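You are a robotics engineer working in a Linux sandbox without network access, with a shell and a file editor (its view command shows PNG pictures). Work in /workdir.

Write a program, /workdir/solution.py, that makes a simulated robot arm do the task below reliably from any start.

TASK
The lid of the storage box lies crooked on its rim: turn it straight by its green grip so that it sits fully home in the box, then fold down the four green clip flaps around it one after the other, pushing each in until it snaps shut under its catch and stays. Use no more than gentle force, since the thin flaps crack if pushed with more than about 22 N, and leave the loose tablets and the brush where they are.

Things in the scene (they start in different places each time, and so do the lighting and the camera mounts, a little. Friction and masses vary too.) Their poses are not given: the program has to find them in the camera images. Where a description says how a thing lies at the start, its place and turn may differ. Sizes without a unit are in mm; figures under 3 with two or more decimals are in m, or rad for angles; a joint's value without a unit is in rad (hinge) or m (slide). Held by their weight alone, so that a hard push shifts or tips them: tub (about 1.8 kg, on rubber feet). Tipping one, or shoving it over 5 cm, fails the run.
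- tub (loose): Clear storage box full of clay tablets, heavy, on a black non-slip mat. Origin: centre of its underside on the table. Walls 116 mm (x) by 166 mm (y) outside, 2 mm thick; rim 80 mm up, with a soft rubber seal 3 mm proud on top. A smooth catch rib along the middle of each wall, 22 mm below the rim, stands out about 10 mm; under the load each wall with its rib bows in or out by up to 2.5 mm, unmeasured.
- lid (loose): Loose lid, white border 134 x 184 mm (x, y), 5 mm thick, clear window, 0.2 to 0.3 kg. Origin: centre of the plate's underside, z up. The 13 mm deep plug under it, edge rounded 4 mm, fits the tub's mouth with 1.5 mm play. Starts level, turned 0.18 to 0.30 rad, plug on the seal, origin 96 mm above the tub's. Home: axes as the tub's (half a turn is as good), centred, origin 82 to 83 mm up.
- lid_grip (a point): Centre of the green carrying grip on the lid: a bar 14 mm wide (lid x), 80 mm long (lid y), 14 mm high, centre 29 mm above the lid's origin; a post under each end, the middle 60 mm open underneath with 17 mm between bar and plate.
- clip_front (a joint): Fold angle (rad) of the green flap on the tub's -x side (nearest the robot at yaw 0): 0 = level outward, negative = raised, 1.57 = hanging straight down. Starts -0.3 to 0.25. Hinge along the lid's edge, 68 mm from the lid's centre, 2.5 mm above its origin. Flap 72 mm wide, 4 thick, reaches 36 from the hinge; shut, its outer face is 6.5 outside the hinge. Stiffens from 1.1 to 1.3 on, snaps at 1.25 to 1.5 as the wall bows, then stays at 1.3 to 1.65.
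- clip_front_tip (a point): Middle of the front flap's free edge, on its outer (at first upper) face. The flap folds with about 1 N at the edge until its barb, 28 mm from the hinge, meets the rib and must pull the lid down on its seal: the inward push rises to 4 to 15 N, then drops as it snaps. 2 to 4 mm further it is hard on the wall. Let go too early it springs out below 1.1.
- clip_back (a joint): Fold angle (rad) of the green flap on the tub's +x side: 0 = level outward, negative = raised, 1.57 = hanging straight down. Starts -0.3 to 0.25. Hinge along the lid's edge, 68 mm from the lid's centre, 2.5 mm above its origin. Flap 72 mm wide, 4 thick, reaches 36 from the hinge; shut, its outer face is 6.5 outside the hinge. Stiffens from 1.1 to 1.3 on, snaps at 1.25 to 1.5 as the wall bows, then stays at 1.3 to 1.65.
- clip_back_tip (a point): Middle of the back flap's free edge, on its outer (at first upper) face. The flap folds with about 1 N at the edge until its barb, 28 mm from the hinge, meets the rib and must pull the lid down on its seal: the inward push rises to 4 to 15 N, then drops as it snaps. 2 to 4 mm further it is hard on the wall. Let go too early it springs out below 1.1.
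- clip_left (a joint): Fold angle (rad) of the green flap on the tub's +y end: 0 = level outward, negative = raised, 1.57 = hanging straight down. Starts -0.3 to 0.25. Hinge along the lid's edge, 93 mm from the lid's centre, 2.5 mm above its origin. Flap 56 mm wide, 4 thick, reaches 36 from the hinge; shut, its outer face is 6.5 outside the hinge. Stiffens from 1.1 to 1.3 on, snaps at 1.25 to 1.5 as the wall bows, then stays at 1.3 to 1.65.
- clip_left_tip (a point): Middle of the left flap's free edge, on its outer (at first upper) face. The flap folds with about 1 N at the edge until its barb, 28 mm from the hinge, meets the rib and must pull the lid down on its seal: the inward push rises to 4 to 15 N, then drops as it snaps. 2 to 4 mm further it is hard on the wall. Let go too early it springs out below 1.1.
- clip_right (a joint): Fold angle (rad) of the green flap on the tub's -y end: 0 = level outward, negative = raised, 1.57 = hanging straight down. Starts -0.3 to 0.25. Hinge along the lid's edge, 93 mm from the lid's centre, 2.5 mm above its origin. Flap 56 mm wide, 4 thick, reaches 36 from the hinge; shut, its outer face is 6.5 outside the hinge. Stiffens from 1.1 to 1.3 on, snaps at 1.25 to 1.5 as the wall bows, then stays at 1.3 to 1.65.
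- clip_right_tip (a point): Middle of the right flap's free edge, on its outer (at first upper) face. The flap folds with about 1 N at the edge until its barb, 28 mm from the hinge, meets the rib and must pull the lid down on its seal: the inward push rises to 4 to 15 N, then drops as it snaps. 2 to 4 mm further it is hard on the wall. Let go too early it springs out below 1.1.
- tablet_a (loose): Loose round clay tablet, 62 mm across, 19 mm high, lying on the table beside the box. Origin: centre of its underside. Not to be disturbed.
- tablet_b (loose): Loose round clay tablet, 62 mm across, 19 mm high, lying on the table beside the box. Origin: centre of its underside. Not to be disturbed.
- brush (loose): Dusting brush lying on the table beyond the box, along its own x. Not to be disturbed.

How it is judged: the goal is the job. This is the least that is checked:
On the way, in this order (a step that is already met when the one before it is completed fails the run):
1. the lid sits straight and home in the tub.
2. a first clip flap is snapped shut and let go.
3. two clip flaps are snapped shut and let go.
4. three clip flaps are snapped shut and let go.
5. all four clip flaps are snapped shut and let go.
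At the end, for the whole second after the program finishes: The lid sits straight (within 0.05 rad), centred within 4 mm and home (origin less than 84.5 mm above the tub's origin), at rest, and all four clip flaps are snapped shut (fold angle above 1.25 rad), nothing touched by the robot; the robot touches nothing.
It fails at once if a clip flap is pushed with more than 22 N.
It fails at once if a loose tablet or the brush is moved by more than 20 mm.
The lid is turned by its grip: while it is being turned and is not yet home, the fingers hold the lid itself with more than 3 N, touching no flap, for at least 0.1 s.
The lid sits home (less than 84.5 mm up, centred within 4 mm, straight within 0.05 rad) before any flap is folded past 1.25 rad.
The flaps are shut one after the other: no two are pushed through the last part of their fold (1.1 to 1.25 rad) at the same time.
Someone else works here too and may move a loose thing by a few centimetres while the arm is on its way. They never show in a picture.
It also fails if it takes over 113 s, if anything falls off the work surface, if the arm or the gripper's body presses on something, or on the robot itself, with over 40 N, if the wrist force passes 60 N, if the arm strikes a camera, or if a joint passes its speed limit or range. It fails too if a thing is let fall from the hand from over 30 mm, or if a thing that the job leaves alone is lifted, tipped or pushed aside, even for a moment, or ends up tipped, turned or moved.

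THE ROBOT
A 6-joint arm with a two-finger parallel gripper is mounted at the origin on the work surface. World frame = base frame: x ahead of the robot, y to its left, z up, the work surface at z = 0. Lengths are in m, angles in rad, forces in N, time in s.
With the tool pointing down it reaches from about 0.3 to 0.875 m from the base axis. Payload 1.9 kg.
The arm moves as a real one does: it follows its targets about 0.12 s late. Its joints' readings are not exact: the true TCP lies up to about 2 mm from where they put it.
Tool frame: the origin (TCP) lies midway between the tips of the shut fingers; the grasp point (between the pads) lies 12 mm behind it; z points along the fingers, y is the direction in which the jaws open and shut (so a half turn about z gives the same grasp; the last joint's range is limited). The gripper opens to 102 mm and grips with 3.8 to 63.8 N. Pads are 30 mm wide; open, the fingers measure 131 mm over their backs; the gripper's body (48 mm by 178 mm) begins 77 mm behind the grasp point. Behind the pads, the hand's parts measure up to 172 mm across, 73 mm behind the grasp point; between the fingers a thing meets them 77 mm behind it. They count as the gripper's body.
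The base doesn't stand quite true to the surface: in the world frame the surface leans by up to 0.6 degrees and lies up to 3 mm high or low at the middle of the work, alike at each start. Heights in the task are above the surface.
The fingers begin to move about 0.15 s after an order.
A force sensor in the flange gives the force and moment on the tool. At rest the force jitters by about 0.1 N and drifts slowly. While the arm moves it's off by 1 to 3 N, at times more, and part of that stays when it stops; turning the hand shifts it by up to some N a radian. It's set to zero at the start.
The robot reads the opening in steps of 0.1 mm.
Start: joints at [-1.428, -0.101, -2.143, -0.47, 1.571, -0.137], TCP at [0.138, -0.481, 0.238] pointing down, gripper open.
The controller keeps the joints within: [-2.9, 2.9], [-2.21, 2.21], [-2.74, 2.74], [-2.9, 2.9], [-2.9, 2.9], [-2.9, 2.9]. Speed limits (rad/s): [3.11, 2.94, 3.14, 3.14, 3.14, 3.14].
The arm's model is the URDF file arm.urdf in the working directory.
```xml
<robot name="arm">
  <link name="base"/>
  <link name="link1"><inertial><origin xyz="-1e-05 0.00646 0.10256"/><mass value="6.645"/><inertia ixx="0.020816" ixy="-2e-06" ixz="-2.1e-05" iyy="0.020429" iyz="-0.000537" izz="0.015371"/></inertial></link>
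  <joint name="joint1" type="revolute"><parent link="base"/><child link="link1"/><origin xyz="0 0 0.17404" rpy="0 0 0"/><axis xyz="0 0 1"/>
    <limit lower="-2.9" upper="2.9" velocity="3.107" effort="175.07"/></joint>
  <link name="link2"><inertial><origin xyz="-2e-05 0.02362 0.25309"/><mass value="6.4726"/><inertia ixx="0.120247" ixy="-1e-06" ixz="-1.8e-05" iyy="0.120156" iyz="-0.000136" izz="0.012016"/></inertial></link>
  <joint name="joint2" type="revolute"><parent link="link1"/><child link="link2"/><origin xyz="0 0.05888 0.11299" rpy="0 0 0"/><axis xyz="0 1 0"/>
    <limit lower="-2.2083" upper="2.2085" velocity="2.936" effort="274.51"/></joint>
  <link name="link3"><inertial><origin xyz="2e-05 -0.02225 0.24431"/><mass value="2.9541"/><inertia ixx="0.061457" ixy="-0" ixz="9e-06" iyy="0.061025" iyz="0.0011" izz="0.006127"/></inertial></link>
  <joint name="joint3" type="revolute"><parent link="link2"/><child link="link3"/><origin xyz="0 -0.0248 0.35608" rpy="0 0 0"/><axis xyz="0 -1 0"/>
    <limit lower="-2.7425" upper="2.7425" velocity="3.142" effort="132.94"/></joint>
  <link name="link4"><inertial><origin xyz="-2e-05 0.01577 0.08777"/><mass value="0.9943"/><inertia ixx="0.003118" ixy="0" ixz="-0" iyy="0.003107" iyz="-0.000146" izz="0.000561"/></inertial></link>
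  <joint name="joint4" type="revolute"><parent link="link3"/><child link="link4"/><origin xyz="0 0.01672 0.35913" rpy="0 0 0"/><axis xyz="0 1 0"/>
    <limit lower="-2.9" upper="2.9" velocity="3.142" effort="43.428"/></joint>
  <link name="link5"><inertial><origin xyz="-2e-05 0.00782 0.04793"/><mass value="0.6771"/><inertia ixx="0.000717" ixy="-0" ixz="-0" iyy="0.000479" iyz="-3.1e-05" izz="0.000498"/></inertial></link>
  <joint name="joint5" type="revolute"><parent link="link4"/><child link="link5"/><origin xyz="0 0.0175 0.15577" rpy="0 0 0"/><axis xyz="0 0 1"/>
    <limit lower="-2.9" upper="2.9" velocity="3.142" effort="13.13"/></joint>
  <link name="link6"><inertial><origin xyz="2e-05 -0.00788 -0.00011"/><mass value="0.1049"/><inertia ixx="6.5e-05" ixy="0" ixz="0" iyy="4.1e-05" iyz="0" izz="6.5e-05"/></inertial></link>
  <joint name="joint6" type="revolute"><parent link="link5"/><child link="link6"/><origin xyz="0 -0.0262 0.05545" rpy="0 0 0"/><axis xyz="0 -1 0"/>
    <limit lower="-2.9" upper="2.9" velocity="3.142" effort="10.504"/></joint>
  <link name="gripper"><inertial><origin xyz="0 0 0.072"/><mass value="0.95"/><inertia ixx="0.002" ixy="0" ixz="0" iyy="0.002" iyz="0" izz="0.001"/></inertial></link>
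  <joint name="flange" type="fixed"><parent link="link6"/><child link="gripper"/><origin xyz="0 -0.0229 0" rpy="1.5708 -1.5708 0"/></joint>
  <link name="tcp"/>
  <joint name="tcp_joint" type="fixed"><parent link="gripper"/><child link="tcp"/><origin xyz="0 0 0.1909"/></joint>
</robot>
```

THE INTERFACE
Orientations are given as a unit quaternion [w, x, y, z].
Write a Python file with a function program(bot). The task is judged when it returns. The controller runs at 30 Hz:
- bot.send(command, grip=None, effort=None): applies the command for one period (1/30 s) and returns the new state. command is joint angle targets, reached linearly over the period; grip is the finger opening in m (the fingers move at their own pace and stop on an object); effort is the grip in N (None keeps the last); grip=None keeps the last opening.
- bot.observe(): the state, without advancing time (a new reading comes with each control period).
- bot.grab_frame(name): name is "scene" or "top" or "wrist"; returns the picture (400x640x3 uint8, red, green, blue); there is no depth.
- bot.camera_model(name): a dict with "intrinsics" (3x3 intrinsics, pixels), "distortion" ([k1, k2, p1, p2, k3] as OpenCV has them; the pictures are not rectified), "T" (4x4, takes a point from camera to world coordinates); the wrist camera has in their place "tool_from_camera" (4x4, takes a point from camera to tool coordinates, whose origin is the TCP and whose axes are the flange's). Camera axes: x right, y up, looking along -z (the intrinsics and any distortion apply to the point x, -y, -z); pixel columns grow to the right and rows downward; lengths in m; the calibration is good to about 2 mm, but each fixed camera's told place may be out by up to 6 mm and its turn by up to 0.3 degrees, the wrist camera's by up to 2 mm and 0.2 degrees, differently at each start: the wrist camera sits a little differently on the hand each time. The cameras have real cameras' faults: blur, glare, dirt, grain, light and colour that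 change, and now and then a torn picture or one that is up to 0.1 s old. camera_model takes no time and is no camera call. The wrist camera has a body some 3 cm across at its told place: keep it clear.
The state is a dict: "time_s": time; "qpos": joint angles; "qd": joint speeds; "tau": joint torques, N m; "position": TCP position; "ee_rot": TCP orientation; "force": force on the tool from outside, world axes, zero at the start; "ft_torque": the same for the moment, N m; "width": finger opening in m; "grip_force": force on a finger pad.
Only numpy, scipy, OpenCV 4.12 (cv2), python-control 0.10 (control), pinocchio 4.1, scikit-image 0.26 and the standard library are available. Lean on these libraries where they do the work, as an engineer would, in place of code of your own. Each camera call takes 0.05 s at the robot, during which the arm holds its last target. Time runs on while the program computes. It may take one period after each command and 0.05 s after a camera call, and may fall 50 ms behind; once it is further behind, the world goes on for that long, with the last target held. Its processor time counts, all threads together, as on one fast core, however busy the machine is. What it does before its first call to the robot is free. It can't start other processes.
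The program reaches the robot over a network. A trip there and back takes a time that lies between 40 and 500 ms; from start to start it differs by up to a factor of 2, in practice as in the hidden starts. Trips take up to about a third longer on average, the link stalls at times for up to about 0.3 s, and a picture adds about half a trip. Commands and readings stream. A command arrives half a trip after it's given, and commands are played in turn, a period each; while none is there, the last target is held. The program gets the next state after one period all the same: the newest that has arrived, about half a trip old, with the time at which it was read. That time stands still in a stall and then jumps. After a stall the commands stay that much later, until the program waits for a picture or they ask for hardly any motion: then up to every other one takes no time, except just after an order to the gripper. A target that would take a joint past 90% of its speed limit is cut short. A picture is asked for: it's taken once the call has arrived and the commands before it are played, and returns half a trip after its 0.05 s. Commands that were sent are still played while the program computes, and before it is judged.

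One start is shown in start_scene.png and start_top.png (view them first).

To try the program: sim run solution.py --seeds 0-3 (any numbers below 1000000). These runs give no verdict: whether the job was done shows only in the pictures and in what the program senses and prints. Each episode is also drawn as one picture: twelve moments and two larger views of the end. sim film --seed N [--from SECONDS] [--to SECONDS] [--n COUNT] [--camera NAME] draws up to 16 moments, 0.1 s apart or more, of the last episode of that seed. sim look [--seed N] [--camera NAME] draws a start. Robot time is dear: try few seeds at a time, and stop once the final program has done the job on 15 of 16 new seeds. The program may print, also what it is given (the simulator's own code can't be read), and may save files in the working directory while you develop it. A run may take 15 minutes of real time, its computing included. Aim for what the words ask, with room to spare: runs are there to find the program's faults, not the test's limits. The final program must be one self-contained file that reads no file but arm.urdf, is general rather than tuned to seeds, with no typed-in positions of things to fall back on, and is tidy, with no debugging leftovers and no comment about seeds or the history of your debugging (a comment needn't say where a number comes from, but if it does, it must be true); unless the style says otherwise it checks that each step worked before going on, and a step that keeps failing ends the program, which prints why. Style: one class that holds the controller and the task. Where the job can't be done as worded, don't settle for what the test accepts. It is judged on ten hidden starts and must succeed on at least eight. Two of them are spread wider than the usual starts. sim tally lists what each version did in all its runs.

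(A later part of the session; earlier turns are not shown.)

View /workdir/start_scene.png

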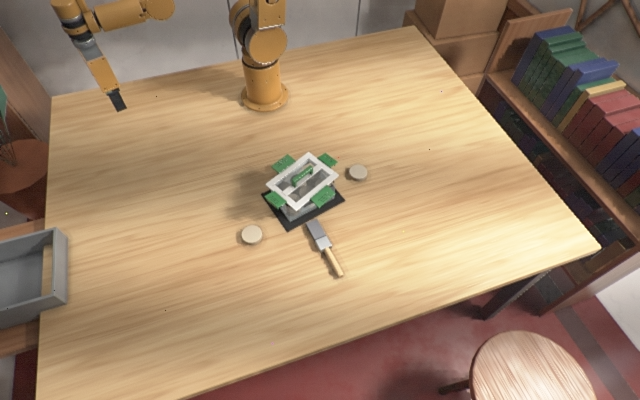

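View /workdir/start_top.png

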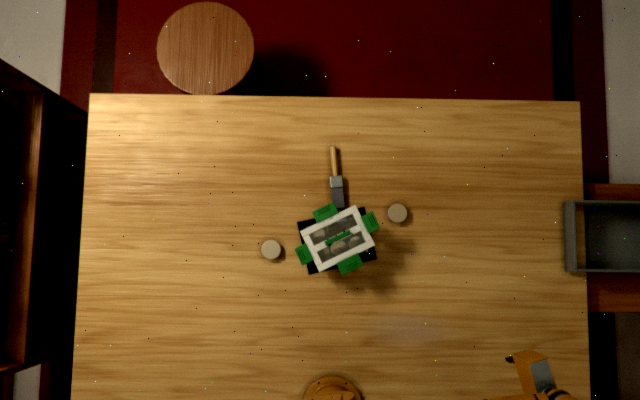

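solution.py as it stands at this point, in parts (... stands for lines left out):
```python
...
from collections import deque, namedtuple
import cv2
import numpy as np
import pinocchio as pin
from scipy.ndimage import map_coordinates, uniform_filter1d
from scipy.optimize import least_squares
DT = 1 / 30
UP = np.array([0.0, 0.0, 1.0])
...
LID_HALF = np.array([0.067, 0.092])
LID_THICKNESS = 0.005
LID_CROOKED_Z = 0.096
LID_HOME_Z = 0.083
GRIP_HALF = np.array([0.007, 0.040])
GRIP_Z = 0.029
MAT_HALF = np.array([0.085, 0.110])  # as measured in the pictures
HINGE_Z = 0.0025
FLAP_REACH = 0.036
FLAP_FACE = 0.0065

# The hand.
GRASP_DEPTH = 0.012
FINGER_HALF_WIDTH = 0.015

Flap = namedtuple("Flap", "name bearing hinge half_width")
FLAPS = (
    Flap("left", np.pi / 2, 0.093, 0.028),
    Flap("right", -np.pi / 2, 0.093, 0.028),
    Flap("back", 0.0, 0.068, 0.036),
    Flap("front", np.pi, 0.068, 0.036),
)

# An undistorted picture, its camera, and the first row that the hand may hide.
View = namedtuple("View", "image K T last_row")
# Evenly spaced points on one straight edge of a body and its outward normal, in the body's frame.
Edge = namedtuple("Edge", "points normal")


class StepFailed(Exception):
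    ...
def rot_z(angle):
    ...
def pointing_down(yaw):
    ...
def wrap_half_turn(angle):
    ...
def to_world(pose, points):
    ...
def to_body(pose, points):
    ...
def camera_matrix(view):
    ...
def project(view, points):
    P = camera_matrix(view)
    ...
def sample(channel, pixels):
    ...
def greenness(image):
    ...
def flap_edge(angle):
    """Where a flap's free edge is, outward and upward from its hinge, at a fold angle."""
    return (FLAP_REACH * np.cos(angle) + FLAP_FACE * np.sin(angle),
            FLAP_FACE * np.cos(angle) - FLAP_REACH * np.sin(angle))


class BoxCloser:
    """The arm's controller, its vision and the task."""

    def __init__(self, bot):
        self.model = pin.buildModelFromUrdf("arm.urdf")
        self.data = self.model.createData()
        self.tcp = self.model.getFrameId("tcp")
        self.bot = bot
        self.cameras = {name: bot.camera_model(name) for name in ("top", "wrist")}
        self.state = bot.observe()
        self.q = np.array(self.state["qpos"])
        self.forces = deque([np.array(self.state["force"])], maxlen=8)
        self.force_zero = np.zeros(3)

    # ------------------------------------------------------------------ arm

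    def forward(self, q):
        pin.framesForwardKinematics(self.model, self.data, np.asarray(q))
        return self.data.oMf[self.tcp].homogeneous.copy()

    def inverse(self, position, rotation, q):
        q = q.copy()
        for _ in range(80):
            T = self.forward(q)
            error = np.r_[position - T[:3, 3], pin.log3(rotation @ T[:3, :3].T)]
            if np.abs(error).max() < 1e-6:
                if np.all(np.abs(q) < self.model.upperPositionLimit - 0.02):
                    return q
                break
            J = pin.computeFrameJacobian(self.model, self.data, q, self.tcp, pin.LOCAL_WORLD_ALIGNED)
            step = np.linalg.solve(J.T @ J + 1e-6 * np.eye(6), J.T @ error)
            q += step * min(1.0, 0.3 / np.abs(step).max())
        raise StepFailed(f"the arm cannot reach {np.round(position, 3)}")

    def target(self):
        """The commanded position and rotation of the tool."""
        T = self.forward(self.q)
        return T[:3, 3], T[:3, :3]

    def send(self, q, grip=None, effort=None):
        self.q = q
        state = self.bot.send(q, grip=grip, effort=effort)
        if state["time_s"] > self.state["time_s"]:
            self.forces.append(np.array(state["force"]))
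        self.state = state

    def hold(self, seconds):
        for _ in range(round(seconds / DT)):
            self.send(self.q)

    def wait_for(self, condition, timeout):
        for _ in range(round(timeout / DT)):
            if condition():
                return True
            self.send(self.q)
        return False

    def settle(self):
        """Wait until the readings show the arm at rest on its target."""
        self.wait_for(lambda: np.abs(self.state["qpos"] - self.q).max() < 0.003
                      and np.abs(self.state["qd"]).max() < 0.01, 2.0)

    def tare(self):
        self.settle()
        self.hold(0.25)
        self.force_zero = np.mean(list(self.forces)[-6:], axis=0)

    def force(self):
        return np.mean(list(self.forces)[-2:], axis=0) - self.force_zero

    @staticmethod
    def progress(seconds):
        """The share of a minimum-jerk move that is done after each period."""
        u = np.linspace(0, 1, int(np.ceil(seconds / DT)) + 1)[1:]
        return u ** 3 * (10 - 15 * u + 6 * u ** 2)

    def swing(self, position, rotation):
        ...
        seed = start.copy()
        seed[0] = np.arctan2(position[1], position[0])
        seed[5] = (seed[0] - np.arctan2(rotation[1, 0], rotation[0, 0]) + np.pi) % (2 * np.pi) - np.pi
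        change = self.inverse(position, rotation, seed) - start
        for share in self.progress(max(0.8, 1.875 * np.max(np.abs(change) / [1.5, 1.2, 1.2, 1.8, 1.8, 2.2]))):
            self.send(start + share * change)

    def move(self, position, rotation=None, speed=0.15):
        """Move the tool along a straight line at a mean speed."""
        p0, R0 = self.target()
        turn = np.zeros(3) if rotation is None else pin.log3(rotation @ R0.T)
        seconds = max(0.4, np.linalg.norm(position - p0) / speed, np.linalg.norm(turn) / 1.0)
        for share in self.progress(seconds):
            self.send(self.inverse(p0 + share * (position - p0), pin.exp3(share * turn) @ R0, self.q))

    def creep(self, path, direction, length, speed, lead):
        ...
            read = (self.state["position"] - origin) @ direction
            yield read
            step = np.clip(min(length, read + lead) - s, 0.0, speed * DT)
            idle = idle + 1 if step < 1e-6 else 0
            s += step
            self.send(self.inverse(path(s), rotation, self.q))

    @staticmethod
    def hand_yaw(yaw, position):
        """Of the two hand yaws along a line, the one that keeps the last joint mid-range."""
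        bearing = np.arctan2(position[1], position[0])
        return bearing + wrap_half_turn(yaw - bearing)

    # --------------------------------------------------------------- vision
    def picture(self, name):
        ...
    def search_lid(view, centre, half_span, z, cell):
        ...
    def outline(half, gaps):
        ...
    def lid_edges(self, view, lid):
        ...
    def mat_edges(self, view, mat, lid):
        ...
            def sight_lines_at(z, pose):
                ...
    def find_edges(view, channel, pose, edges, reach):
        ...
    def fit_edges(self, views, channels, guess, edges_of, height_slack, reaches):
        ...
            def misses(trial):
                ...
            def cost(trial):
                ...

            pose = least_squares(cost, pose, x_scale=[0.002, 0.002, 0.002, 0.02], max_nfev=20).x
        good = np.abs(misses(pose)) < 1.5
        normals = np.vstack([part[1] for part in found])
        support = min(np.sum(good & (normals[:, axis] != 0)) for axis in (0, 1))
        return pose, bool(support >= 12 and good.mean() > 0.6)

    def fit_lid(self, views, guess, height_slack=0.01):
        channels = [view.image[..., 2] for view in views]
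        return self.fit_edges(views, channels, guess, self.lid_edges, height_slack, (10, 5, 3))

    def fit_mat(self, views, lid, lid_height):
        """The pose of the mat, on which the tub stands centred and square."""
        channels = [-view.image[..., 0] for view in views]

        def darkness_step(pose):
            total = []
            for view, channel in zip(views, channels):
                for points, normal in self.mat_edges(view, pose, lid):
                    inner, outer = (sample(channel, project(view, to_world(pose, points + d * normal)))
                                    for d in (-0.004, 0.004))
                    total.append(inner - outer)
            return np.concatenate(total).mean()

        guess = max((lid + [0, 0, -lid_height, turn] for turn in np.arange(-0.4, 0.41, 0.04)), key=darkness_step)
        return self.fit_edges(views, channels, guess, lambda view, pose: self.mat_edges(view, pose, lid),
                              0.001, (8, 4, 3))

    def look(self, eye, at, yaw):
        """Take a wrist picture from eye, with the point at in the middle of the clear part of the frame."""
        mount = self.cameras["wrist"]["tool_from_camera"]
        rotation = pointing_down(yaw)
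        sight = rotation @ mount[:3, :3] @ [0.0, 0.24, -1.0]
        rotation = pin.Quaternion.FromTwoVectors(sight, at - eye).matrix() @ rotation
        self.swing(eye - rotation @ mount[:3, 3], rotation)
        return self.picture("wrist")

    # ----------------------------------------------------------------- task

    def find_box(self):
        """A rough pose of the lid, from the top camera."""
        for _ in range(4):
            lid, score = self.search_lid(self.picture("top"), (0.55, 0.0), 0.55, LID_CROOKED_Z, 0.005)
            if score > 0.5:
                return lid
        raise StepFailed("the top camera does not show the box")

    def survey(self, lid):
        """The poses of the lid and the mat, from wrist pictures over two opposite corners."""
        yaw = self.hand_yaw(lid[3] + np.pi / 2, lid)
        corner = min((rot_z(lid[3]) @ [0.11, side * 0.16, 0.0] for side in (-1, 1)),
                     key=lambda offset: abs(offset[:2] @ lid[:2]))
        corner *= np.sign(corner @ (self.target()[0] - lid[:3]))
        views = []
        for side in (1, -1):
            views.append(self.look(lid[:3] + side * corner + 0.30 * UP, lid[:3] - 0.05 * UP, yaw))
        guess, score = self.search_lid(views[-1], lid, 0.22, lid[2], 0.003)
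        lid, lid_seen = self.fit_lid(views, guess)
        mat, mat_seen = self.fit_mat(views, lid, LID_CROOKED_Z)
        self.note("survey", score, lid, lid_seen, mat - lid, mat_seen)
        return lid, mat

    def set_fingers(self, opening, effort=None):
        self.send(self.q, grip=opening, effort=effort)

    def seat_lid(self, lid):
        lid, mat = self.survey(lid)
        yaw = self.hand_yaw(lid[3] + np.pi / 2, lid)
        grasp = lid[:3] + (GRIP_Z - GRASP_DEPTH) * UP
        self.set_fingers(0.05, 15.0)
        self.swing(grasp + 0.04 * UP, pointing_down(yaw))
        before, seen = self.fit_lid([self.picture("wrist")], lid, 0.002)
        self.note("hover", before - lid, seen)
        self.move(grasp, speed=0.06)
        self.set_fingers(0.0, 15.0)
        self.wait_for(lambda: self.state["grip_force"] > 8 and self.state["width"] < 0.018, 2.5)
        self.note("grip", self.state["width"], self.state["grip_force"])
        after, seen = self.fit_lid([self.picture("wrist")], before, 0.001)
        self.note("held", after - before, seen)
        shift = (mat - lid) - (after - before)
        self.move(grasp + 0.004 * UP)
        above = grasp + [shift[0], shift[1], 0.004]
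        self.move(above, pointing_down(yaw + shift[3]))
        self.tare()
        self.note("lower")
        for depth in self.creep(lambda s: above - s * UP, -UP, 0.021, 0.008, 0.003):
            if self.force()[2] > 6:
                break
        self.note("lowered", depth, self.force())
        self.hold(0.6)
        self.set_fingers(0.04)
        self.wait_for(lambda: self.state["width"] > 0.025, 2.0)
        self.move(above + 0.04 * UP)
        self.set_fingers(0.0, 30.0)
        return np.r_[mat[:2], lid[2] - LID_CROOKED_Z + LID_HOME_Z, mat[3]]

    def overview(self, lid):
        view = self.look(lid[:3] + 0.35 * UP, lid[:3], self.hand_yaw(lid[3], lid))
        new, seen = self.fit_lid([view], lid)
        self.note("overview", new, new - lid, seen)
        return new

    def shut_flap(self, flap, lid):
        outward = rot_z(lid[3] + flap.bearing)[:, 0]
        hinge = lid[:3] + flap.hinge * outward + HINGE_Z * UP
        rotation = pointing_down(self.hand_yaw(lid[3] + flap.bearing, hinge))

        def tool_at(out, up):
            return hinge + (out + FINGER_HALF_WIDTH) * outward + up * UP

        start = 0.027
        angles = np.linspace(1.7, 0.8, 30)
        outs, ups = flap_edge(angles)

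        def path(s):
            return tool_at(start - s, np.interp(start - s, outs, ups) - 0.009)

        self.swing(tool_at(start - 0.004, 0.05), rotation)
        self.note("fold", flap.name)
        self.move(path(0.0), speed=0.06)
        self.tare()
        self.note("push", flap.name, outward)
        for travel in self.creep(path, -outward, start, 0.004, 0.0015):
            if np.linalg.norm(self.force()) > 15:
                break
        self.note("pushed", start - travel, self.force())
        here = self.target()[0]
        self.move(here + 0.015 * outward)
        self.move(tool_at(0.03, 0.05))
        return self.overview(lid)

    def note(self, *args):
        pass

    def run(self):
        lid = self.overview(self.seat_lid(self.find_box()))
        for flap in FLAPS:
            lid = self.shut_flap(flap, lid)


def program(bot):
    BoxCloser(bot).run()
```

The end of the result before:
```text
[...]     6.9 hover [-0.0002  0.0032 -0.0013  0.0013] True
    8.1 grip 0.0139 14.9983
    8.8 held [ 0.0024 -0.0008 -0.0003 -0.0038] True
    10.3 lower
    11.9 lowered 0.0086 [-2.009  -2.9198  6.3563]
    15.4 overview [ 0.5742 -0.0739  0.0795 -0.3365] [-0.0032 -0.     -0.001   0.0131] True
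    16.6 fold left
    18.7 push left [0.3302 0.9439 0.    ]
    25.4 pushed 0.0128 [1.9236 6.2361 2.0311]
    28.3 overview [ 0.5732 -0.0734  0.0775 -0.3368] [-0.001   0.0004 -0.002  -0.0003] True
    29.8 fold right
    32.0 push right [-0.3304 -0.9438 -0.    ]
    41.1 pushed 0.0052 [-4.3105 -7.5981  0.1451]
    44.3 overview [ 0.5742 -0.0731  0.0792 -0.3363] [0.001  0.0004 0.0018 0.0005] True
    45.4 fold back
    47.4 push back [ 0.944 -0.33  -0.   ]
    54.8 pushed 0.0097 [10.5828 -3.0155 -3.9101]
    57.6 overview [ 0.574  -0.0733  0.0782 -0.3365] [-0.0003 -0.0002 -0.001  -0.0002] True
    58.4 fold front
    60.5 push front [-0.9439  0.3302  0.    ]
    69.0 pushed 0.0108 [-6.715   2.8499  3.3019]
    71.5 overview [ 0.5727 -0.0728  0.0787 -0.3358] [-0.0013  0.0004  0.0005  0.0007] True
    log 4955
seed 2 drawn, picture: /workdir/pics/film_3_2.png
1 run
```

```bash
cd /workdir; cat > dev/plot.py <<'E'
import sys,pickle,numpy as np,matplotlib; matplotlib.use('Agg'); import matplotlib.pyplot as plt
tags=sys.argv[1:]; fig,ax=plt.subplots(2*len(tags),5,figsize=(20,7*len(tags)),squeeze=False)
for r,t in enumerate(tags):
    D=pickle.load(open(f'dev/log_{t}.pkl','rb')); L=D['log']; N=D['notes']; k=0
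    for j,(i,a) in enumerate(N):
        if a[0] not in('lower','push') or k>4: continue
        e=N[j+1][0]+30; X=L[i-3:e]; F=X[:,7:10]-L[i,10:13]
        d=np.array([0,0,1.]) if a[0]=='lower' else a[2]
        p=-(X[:,1:4]-L[i,4:7])@d*1e3; c=-(X[:,4:7]-L[i,4:7])@d*1e3; tt=np.arange(len(X))/30
        A=ax[2*r,k]; A.plot(tt,p,'k',tt,c,'k:'); A.set_title(t+str(a[:2] if a[0]=='push' else a[0]))
        if a[0]=='lower': A.plot(tt,F)
        else: A.plot(tt,F@d,'r',tt,F[:,2],'b',tt,F@np.cross([0,0,1],d),'g')
        A.grid(); B=ax[2*r+1,k]; B.plot(p,F@d,'r.-'); B.plot(p,F[:,2],'b'); B.grid(); k+=1
plt.tight_layout(); plt.savefig('z.png',dpi=90)
E
python3 dev/plot.py 4955; python3 -c "
import cv2,numpy as np,pickle
S=pickle.load(open('dev/log_4955.pkl','rb'))['views']
ims=[s[0][...,::-1] for s in S]; ims+=[ims[0]*0]*3
cv2.imwrite('z2.png',(255*(np.vstack([np.hstack(ims[i:i+3]) for i in range(0,12,3)])/255)**.7).astype('uint8'))"
```

View /workdir/z2.png

View /workdir/z.png

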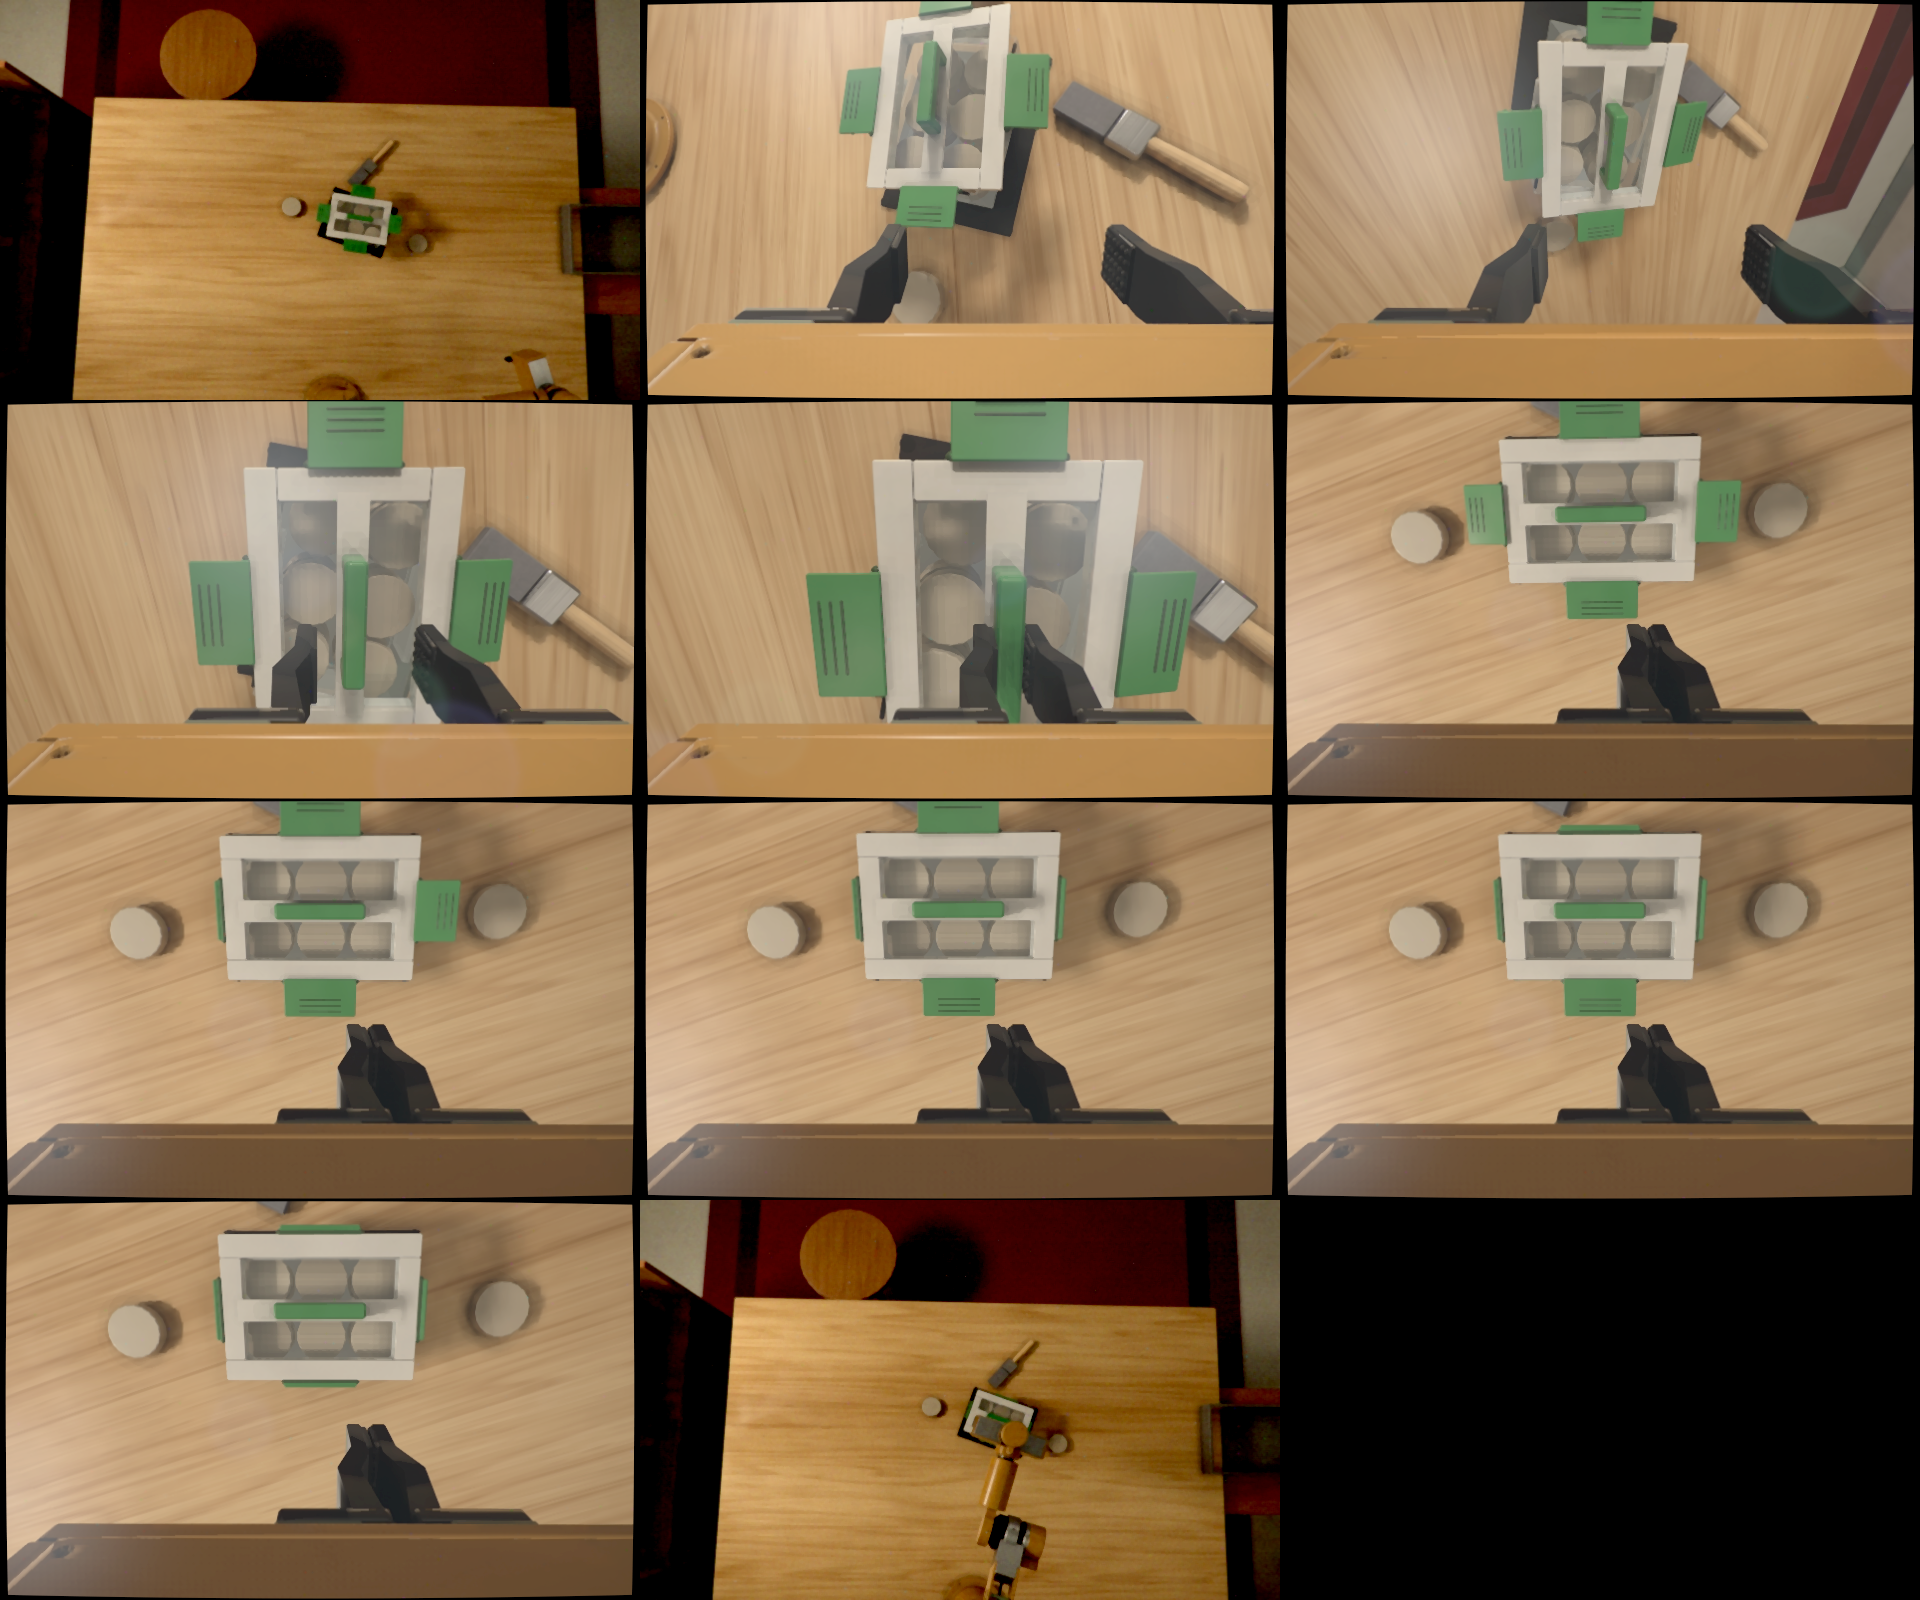

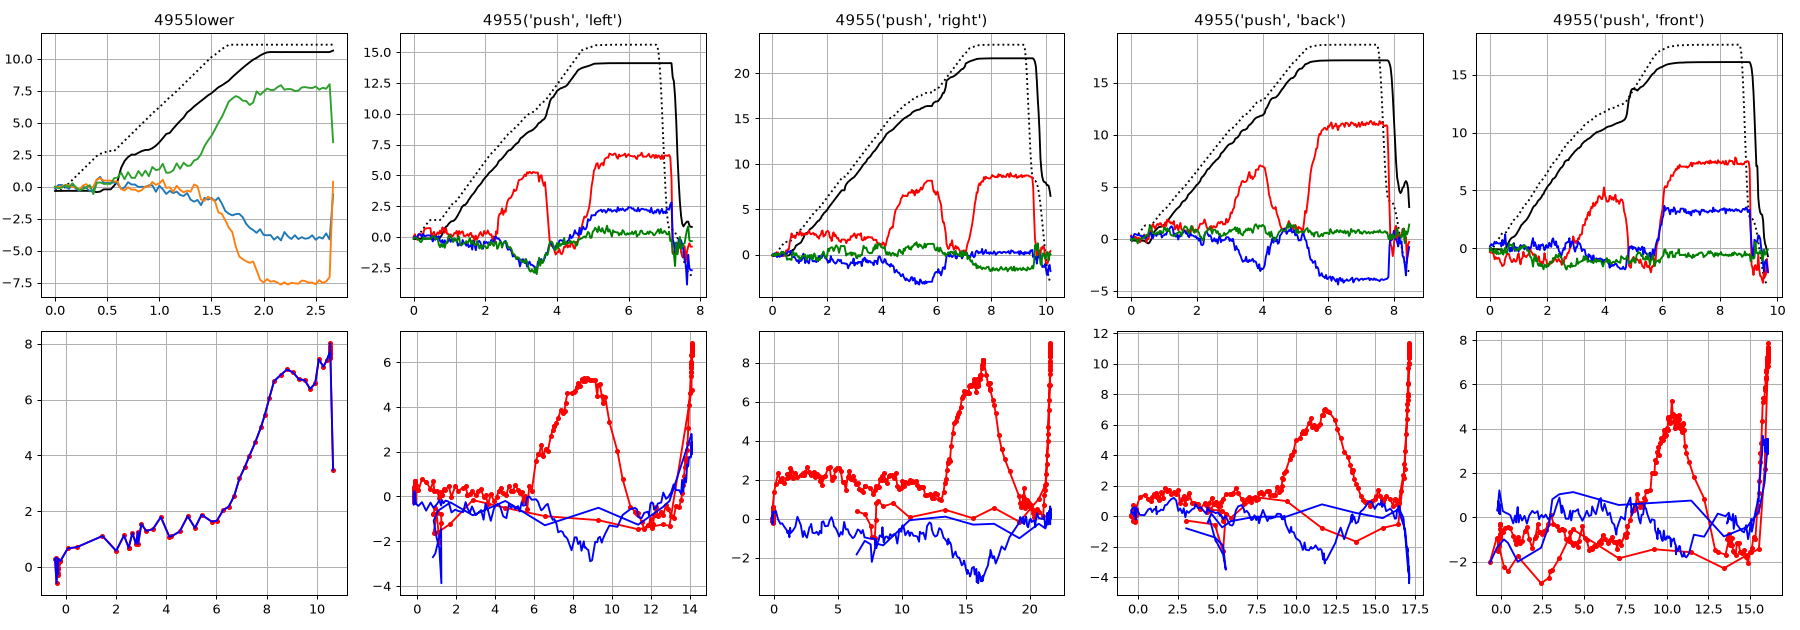

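```bash
cd /workdir; python3 - <<'E'
s=open('solution.py').read()
a=s.index('    def creep'); b=s.index('    @staticmethod\n    def hand_yaw')
s=s[:a]+'''    def creep(self, path, direction, length, speed, limit):
        """Follow path(s), which advances by s along direction, until its end or a force of limit.

        Yields the distance that the newest reading shows. Readings come late, so the pace drops as the
        force nears the limit, and the target waits for fresh readings and stays close to them.
        """
        rotation = self.target()[1]
        origin, s, read_at = path(0.0), 0.0, None
        periods_left = round(12.0 / DT)
        while periods_left > 0:
            read = (self.state["position"] - origin) @ direction
            yield read
            load = np.linalg.norm(self.force())
            if load > limit:
                return
            if self.state["time_s"] != read_at:
                read_at = self.state["time_s"]
                pace = np.clip(speed * (1 - load / limit), 0.0006, speed)
                lead = LINK_LAG * speed + load / ARM_STIFFNESS
                s += np.clip(min(length, read + lead) - s, 0.0, pace * DT)
            periods_left = min(periods_left - 1, round(0.7 / DT)) if s >= length else periods_left - 1
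            self.send(self.inverse(path(s), rotation, self.q))

'''+s[b:]
s=s.replace('''FINGER_HALF_WIDTH = 0.015
''','''FINGER_HALF_WIDTH = 0.015
ARM_STIFFNESS = 5000.0  # N/m, sideways at the fingertips, roughly
LINK_LAG = 0.45  # s from giving a target to reading that the arm is there, roughly

GRIP_EFFORT = 15.0
SEAT_FORCE = 8.0
FLAP_FORCE_LIMIT = 17.5
SNAP_FORCE = 2.4  # the least rise, and then fall, of the push that counts as a snap
ATTEMPTS = 3
''').replace("# The hand.","# The arm and its hand.")
a=s.index('    def look(')
s=s[:a]+'''    def look(self, eye, at, yaw):
        """Take a wrist picture from eye, with the point at in the middle of the clear part of the frame."""
        mount = self.cameras["wrist"]["tool_from_camera"]
        rotation = pointing_down(yaw)
        sight = rotation @ mount[:3, :3] @ [0.0, 0.24, -1.0]
        rotation = pin.Quaternion.FromTwoVectors(sight, at - eye).matrix() @ rotation
        self.swing(eye - rotation @ mount[:3, 3], rotation)
        return self.picture("wrist")

    def sight_lid(self, view, guess, height_slack, search=False):
        """The lid's pose (None if unclear) and the view it came from; a poor picture is taken again."""
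        for attempt in range(ATTEMPTS):
            if attempt:
                view = self.picture("wrist")
            start = guess
            if search:
                start, _ = self.search_lid(view, guess, 0.22, guess[2], 0.003)
                start[3] = guess[3] + wrap_half_turn(start[3] - guess[3])
            lid, clear = self.fit_lid([view], start, height_slack)
            self.note("sight", lid, lid - guess, clear)
            if clear:
                return lid, view
        return None, view

    @staticmethod
    def flap_is_shut(view, lid, flap):
        """Whether the flap shows green at its hinge, but not as far out as an unsnapped flap reaches."""
        along = np.linspace(-0.7, 0.7, 25) * flap.half_width

        def green_share(out, up):
            points = np.c_[np.full_like(along, flap.hinge + out), along, np.full_like(along, HINGE_Z + up)]
            pixels = project(view, to_world(lid + [0, 0, 0, flap.bearing], points))
            return np.mean(sample(greenness(view.image), pixels) > 0.35)

        return green_share(FLAP_FACE / 2, 0.0) > 0.5 and green_share(*flap_edge(1.17)) < 0.5

    # ----------------------------------------------------------------- task

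    def find_box(self):
        """A rough pose of the lid, from the top camera."""
        for _ in range(ATTEMPTS):
            lid, score = self.search_lid(self.picture("top"), (0.55, 0.0), 0.55, LID_CROOKED_Z, 0.005)
            self.note("top", lid, score)
            if score > 0.5:
                return lid
        raise StepFailed("the top camera does not show the box")

    def survey(self, lid):
        """The lid's pose and the mat's offset from it, seen over two opposite corners so that errors cancel."""
        for _ in range(ATTEMPTS):
            corner = min((rot_z(lid[3]) @ [0.11, side * 0.16, 0.0] for side in (-1, 1)),
                         key=lambda offset: abs(offset[:2] @ lid[:2]))
            if corner @ (self.target()[0] - lid[:3]) < 0:
                corner = -corner
            views, sightings = [], []
            for offset in (corner, -corner):
                view = self.look(lid[:3] + offset + 0.30 * UP, lid[:3] - 0.035 * UP, self.hand_yaw(lid[3], lid))
                seen, view = self.sight_lid(view, lid, 0.002, search=True)
                if seen is not None:
                    lid = seen
                    views.append(view)
                    sightings.append(seen)
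            if len(views) < 2 or np.linalg.norm((sightings[0] - sightings[1])[:2]) > 0.015:
                continue
            lid, _ = self.fit_lid(views, np.mean(sightings, axis=0), 0.01)
            offsets = []
            for view in views:
                seen, _ = self.fit_lid([view], lid, 0.0001)
                mat, clear = self.fit_mat([view], seen, LID_CROOKED_Z)
                self.note("mat", seen, mat - seen, clear)
                if clear:
                    offsets.append(mat - seen)
            if len(offsets) == 2 and np.all(np.ptp(offsets, axis=0)[[0, 1, 3]] < [0.01, 0.01, 0.06]):
                return lid, np.mean(offsets, axis=0)
        raise StepFailed("the wrist camera does not show how the lid lies on the tub")

    def overview(self, lid):
        """The lid's pose (None if unclear) and the view, from straight above."""
        view = self.look(lid[:3] + 0.35 * UP, lid[:3], self.hand_yaw(lid[3], lid))
        return self.sight_lid(view, lid, 0.01)

    def grasp_lid(self, lid):
        """Take hold of the grip; give how far that shifted the lid, or None if the lid is not held."""
        grasp = lid[:3] + (GRIP_Z - GRASP_DEPTH) * UP
        self.send(self.q, grip=0.06, effort=GRIP_EFFORT)
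        self.swing(grasp + 0.04 * UP, pointing_down(self.hand_yaw(lid[3] + np.pi / 2, lid)))
        before, _ = self.sight_lid(self.picture("wrist"), lid, 0.001)
        if before is None or np.linalg.norm((before - lid)[:2]) > 0.008:
            return None
        self.move(np.r_[before[:2], grasp[2]], speed=0.06)
        self.hold(0.1)
        self.send(self.q, grip=0.0, effort=GRIP_EFFORT)
        if not self.wait_for(lambda: self.state["grip_force"] > GRIP_EFFORT / 2
                             and abs(self.state["width"] - 2 * GRIP_HALF[0]) < 0.003, 3.0):
            return None
        after, _ = self.sight_lid(self.picture("wrist"), before, 0.0005)
        return None if after is None else after - before

    def turn_and_lower(self, shift):
        """Lift the held lid off the seal, bring it in line with the tub and lower it, yielding sideways."""
        lift = 0.004
        position, rotation = self.target()
        self.move(position + lift * UP)
        top = position + [shift[0], shift[1], lift]
        self.move(top, rot_z(shift[3]) @ rotation, seconds=0.8)
        self.tare()
        self.note("lower")
        home = top[2] - lift - (LID_CROOKED_Z - LID_HOME_Z)
        for _ in range(4):
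            for _ in self.creep(lambda s: top - s * UP, -UP, top[2] - home + 0.003, 0.009, SEAT_FORCE):
                pass
            self.hold(LINK_LAG)
            self.note("rest", self.state["position"][2] - home, self.force())
            if self.state["position"][2] < home + 0.002:
                break
            top = np.r_[self.target()[0][:2] + self.force()[:2] / ARM_STIFFNESS, self.state["position"][2] + 0.001]
            self.move(top)
            self.hold(LINK_LAG)
        self.note("lowered")

    def let_go(self):
        """Open the fingers and rise clear of the grip."""
        self.send(self.q, grip=0.045)
        if not self.wait_for(lambda: self.state["width"] > 0.025, 3.0):
            raise StepFailed("the fingers do not open")
        self.move(self.target()[0] + 0.05 * UP)

    def seat_lid(self, lid):
        """Turn the lid straight and seat it in the tub; give its pose there."""
        for _ in range(ATTEMPTS + 1):
            lid, offset = self.survey(lid)
            nudge = self.grasp_lid(lid)
            if nudge is not None:
                self.turn_and_lower(offset - nudge)
            self.let_go()
            if nudge is None:
                continue
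            self.send(self.q, grip=0.0, effort=30.0)
            home = lid + [offset[0], offset[1], LID_HOME_Z - LID_CROOKED_Z, offset[3]]
            seen, _ = self.overview(home)
            if seen is not None and np.all(np.abs(seen - home) < [0.009, 0.009, 0.006, 0.05]):
                return seen
            lid = home + [0, 0, LID_CROOKED_Z - LID_HOME_Z, 0]
        raise StepFailed("the lid does not go home in the tub")

    def push_flap(self, flap, lid):
        """Fold a flap down with the shut fingertips, then push its free edge in with their side until it snaps."""
        outward = rot_z(lid[3] + flap.bearing)[:, 0]
        hinge = lid[:3] + flap.hinge * outward + HINGE_Z * UP
        start = 0.028
        edge_out, edge_up = flap_edge(np.linspace(1.7, 0.8, 30))

        def tool_at(out, up):
            return hinge + (out + FINGER_HALF_WIDTH) * outward + up * UP

        def path(s):
            """Along the edge's arc, sinking a little more so that friction draws the lid down, not up."""
            return tool_at(start - s, np.interp(start - s, edge_out, edge_up) - 0.008 - 0.2 * s)

        self.swing(tool_at(0.020, 0.05), pointing_down(self.hand_yaw(lid[3] + flap.bearing, hinge)))
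        self.move(path(0.0), speed=0.07)
        self.settle()
        self.note("push", flap.name, outward)
        trough, rise, peak = np.inf, 0.0, -np.inf
        for travel in self.creep(path, -outward, start, 0.005, FLAP_FORCE_LIMIT):
            if travel < 0.0025:
                # The sensor's offset depends on the motion, so it is zeroed while the flap still swings freely.
                self.force_zero = np.mean(self.forces, axis=0)
                continue
            push = self.force() @ outward
            trough = min(trough, push)
            if push - trough > rise:
                rise, peak = push - trough, push
            if rise > SNAP_FORCE and peak - push > max(SNAP_FORCE, 0.6 * rise):
                break
        self.note("pushed", start - travel, rise, self.force())
        self.move(self.target()[0] + 0.02 * outward, seconds=0.6)
        self.move(tool_at(0.035, 0.05))

    def shut_flap(self, flap, lid):
        """Snap a flap shut and see that it stays; give the lid's pose and the view that shows it."""
        for _ in range(ATTEMPTS):
            self.push_flap(flap, lid)
            lid, view = self.overview(lid)
            if lid is None:
                raise StepFailed(f"the lid is not to be seen after pushing the {flap.name} flap")
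            self.note("shut", [self.flap_is_shut(view, lid, f) for f in FLAPS])
            if self.flap_is_shut(view, lid, flap):
                return lid, view
        raise StepFailed(f"the {flap.name} flap does not stay shut")

    def note(self, *args):
        pass

    def run(self):
        lid = self.seat_lid(self.find_box())
        for flap in FLAPS:
            lid, view = self.shut_flap(flap, lid)
        for flap in FLAPS:
            if not self.flap_is_shut(view, lid, flap):
                lid, view = self.shut_flap(flap, lid)


def program(bot):
    try:
        BoxCloser(bot).run()
    except StepFailed as failure:
        print(f"Stopped: {failure}.")
    else:
        print("The lid is home and all four flaps are shut.")
'''
s=s.replace('''    def move(self, position, rotation=None, speed=0.15):
        """Move the tool along a straight line at a mean speed."""''','''    def move(self, position, rotation=None, speed=0.15, seconds=0.4):
        """Move the tool along a straight line at a mean speed, taking at least seconds."""''')
s=s.replace("seconds = max(0.4, np","seconds = max(seconds, np")
s=s.replace("def fit_lid(self, views, guess, height_slack=0.01):","def fit_lid(self, views, guess, height_slack):")
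s=s.replace("0.001, (8, 4, 3))","0.0001, (8, 4, 3))")
open('solution.py','w').write(s)
E
cat solution.py dev/wrap.txt > dev/run.py; sim run dev/run.py --seeds 3-6
```

```text
seed 3: ran (12.17 s, 1.14 s of it while the program computed)
  peaks (forces smoothed over 0.04 s; joint_speed as a share of its limit): {'wrist_N': 2.75, 'joint_speed': 0.52}
  printed:
    Traceback (most recent call last):
      File "/workdir/dev/run.py", line 606, in program
        try: d.run()
             ~~~~~^^
      File "/workdir/dev/run.py", line 576, in run
        lid = self.seat_lid(self.find_box())
      File "/workdir/dev/run.py", line 511, in seat_lid
        lid, offset = self.survey(lid)
                      ~~~~~~~~~~~^^^^^
      File "/workdir/dev/run.py", line 455, in survey
        raise StepFailed("the wrist camera does not show how the lid lies on the tub")
    program.StepFailed: the wrist camera does not show how the lid lies on the tub
    0.2 top [ 0.58   -0.015   0.096   0.2892] 0.8179
    1.8 sight [ 0.5809 -0.0125  0.0904  0.2614] [ 0.0009  0.0025 -0.0056 -0.0278] True
    3.5 sight [ 0.5826 -0.0157  0.093   0.2541] [ 0.0017 -0.0031  0.0026 -0.0073] True
    3.5 mat [ 0.5811 -0.0148  0.093   0.2561] [ 0.0026  0.0017 -0.096  -0.1963] True
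    3.5 mat [ 0.5826 -0.0156  0.093   0.2541] [-0.0016  0.0011 -0.096  -0.1981] False
    5.1 sight [ 0.5826 -0.0148  0.0932  0.2556] [0.0005 0.0005 0.0002 0.0052] True
    6.9 sight [ 0.5809 -0.0117  0.0902  0.2623] [-0.0016  0.0031 -0.003   0.0067] True
    6.9 mat [ 0.5826 -0.0151  0.0929  0.2558] [-0.0017  0.0011 -0.096  -0.1979] False
    6.9 mat [ 0.581  -0.014   0.0928  0.2572] [ 0.0025  0.0016 -0.096  -0.1943] True
    8.5 sight [ 0.581  -0.012   0.0902  0.2623] [-0.0009  0.0026 -0.0027  0.0106] True
    10.3 sight [ 0.5828 -0.015   0.0932  0.2547] [ 0.0018 -0.003   0.003  -0.0076] True
    10.3 mat [ 0.5811 -0.0144  0.0929  0.2576] [ 0.0025  0.0016 -0.096  -0.1952] True
    10.3 mat [ 0.5828 -0.0153  0.0929  0.2549] [-0.0017  0.0012 -0.096  -0.1965] False
    Traceback (most recent call last):
      File "/workdir/dev/run.py", line 606, in program
        try: d.run()
             ~~~~~^^
      File "/workdir/dev/run.py", line 576, in run
        lid = self.seat_lid(self.find_box())
      File "/workdir/dev/run.py", line 511, in seat_lid
        lid, offset = self.survey(lid)
                      ~~~~~~~~~~~^^^^^
      File "/workdir/dev/run.py", line 455, in survey
        raise StepFailed("the wrist camera does not show how the lid lies on the tub")
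    program.StepFailed: the wrist camera does not show how the lid lies on the tub
    
    log 2373
seed 4: ran (57.31 s, 0.38 s of it while the program computed)
  peaks (forces smoothed over 0.04 s; joint_speed as a share of its limit): {'wrist_N': 15.82, 'joint_speed': 0.69}
  printed:
    0.2 top [ 0.535   0.105   0.096  -0.1308] 0.845
    2.4 sight [ 0.5386  0.1024  0.0887 -0.1358] [ 0.0036 -0.0026 -0.0073 -0.005 ] True
    4.3 sight [ 0.5432  0.0976  0.0887 -0.1409] [ 0.0045 -0.0048  0.     -0.0051] True
    4.3 mat [ 0.5386  0.0993  0.0923 -0.133 ] [ 0.0001  0.0035 -0.096  -0.2046] True
    4.3 mat [ 0.5414  0.101   0.0924 -0.1408] [ 0.0005  0.0004 -0.096  -0.2022] True
    7.0 sight [ 0.5414  0.1043  0.0893 -0.1396] [ 0.0005  0.0048 -0.003   0.0013] True
    9.1 sight [ 0.5429  0.1045  0.089  -0.1407] [ 0.0015  0.0001 -0.0003 -0.0011] True
    10.9 lower
    14.1 rest -0.0016 [-8.4921 -0.0845 15.6344]
    14.1 lowered
    17.0 sight [ 0.5414  0.1036  0.0767 -0.342 ] [ 0.0001  0.0021 -0.0027  0.0023] True
    19.8 push left [0.3354 0.9421 0.    ]
    22.8 pushed 0.0163 6.0681 [ 0.6602  1.6889 -0.4895]
    25.9 sight [ 0.5412  0.1033  0.076  -0.3437] [-0.0001 -0.0003 -0.0006 -0.0017] True
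    25.9 shut [np.True_, np.False_, np.False_, np.False_]
    29.1 push right [-0.337  -0.9415 -0.    ]
    33.2 pushed 0.0111 6.4636 [-0.1859 -0.2468 -0.6243]
    36.7 sight [ 0.5417  0.1034  0.0768 -0.343 ] [0.0004 0.0001 0.0007 0.0007] True
    36.7 shut [np.True_, np.True_, np.False_, np.False_]
    39.4 push back [ 0.9417 -0.3363 -0.    ]
    43.8 pushed 0.0104 6.6785 [ 2.1164 -0.2702 -0.8567]
    46.8 sight [ 0.5411  0.1036  0.0763 -0.3424] [-0.0005  0.0002 -0.0005  0.0006] True
    46.8 shut [np.True_, np.True_, np.True_, np.False_]
    49.3 push front [-0.9419  0.3358  0.    ]
    52.8 pushed 0.0137 4.4019 [0.3109 0.0868 0.6806]
    55.5 sight [ 0.5414  0.1034  0.0759 -0.3426] [ 0.0003 -0.0002 -0.0004 -0.0002] True
    55.5 shut [np.True_, np.True_, np.True_, np.True_]
    log 1919
seed 5: ran (14.35 s, 1.12 s of it while the program computed)
  peaks (forces smoothed over 0.04 s; joint_speed as a share of its limit): {'wrist_N': 3.15, 'joint_speed': 0.48}
  printed:
    Traceback (most recent call last):
      File "/workdir/dev/run.py", line 606, in program
        try: d.run()
             ~~~~~^^
      File "/workdir/dev/run.py", line 576, in run
        lid = self.seat_lid(self.find_box())
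      File "/workdir/dev/run.py", line 511, in seat_lid
        lid, offset = self.survey(lid)
                      ~~~~~~~~~~~^^^^^
      File "/workdir/dev/run.py", line 455, in survey
        raise StepFailed("the wrist camera does not show how the lid lies on the tub")
    program.StepFailed: the wrist camera does not show how the lid lies on the tub
    0.5 top [ 0.535  -0.01    0.096  -0.0108] 0.8453
    2.1 sight [ 0.533  -0.0191  0.0959  0.0122] [-0.002  -0.0091 -0.0001  0.023 ] True
    4.3 sight [ 0.5386 -0.016   0.0923  0.0029] [ 0.0056  0.0031 -0.0037 -0.0093] True
    4.3 mat [ 0.5352 -0.0159  0.0921  0.0121] [ 0.0053  0.0021 -0.096  -0.1909] True
    4.3 mat [ 0.5386 -0.0162  0.0921  0.0029] [ 0.0052  0.0002 -0.096  -0.1829] False
    6.1 sight [ 0.5382 -0.0163  0.0916  0.0018] [-0.0003 -0.0002 -0.0005 -0.0009] True
    8.3 sight [ 0.5376 -0.0127  0.0887  0.0091] [-0.0007  0.0036 -0.0029  0.0073] True
    8.3 mat [ 0.5378 -0.0181  0.0895  0.0034] [ 0.0069  0.0016 -0.096  -0.1844] False
    8.3 mat [ 0.5374 -0.0133  0.0894  0.0083] [ 0.0033  0.0003 -0.096  -0.1866] True
    10.1 sight [ 0.538  -0.0128  0.0888  0.0078] [ 0.0004  0.0006 -0.0007  0.0029] True
    12.3 sight [ 0.5384 -0.017   0.0916  0.0012] [ 0.0003 -0.0042  0.0029 -0.0065] True
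    12.3 mat [ 0.5377 -0.0139  0.0901  0.0051] [ 0.0032  0.0005 -0.096  -0.1831] True
    12.3 mat [ 0.538  -0.0183  0.0901  0.0024] [ 0.0005  0.0027 -0.096  -0.1854] False
    Traceback (most recent call last):
      File "/workdir/dev/run.py", line 606, in program
        try: d.run()
             ~~~~~^^
      File "/workdir/dev/run.py", line 576, in run
        lid = self.seat_lid(self.find_box())
      File "/workdir/dev/run.py", line 511, in seat_lid
        lid, offset = self.survey(lid)
                      ~~~~~~~~~~~^^^^^
      File "/workdir/dev/run.py", line 455, in survey
        raise StepFailed("the wrist camera does not show how the lid lies on the tub")
    program.StepFailed: the wrist camera does not show how the lid lies on the tub
    
    log 1905
seed 6: ran (59.19 s, 0.75 s of it while the program computed)
  peaks (forces smoothed over 0.04 s; joint_speed as a share of its limit): {'wrist_N': 17.53, 'joint_speed': 0.68}
  printed:
    0.2 top [ 0.52   -0.06    0.096   0.1092] 0.8091
    1.7 sight [ 0.5195 -0.063   0.0959  0.1218] [-0.0005 -0.003  -0.0001  0.0126] True
    3.6 sight [ 0.5239 -0.0614  0.0938  0.1091] [ 0.0043  0.0016 -0.0022 -0.0127] True
    3.6 mat [ 0.5205 -0.0612  0.094   0.1218] [-0.0026  0.0012 -0.096  -0.2216] True
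    3.6 mat [ 0.5239 -0.0613  0.0939  0.1091] [-0.0026 -0.0005 -0.096  -0.2182] False
    5.3 sight [ 0.5236 -0.0612  0.0936  0.109 ] [-0.0003 -0.0001 -0.0004 -0.0004] True
    7.2 sight [ 0.5215 -0.0596  0.0914  0.1171] [-0.0021  0.0016 -0.0022  0.0081] True
    7.2 mat [ 0.5232 -0.064   0.0904  0.1102] [-0.0022  0.0019 -0.096  -0.2203] True
    7.2 mat [ 0.5217 -0.0587  0.0904  0.1166] [-0.0042 -0.0012 -0.096  -0.2158] True
    9.9 sight [ 0.5215 -0.0577  0.0935  0.1092] [-0.0003  0.0009  0.0032 -0.0073] True
    11.8 sight [ 0.5204 -0.0577  0.0936  0.1134] [-0.0012  0.      0.0001  0.0042] True
    13.8 lower
    17.1 rest -0.0019 [-10.6917   2.5811  16.8379]
    17.1 lowered
    20.0 sight [ 0.5198 -0.06    0.0798 -0.1081] [ 0.0011 -0.0017  0.0025 -0.0066] True
    22.7 push left [0.1079 0.9942 0.    ]
    25.5 pushed 0.016 4.4404 [ 0.9466  0.745  -0.1999]
    28.4 sight [ 0.5197 -0.0599  0.0792 -0.1083] [-0.0001  0.0001 -0.0007 -0.0002] True
    28.4 shut [np.True_, np.False_, np.False_, np.False_]
    31.2 push right [-0.108  -0.9941 -0.    ]
    35.7 pushed 0.0092 7.1459 [ 0.3739 -1.6371 -0.8484]
    38.8 sight [ 0.5191 -0.0596  0.0792 -0.1074] [-0.0006  0.0003  0.0001  0.0009] True
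    38.8 shut [np.True_, np.True_, np.False_, np.False_]
    41.5 push back [ 0.9942 -0.1072 -0.    ]
    45.8 pushed 0.0106 6.9171 [ 2.4175 -0.5012 -0.1298]
    48.9 sight [ 0.5189 -0.0598  0.0777 -0.1082] [-0.0002 -0.0002 -0.0016 -0.0009] True
    48.9 shut [np.True_, np.True_, np.True_, np.False_]
    51.2 push front [-0.9941  0.108   0.    ]
    54.9 pushed 0.013 4.7953 [-0.9241 -1.5062 -1.6357]
    57.5 sight [ 0.5197 -0.0599  0.0781 -0.108 ] [ 0.0008 -0.0001  0.0004  0.0002] True
    57.5 shut [np.True_, np.True_, np.True_, np.True_]
    log 3147
seed 3 drawn, picture: /workdir/pics/film_7_3.png
seed 4 drawn, picture: /workdir/pics/film_7_4.png
seed 5 drawn, picture: /workdir/pics/film_7_5.png
seed 6 drawn, picture: /workdir/pics/film_7_6.png
4 run
```

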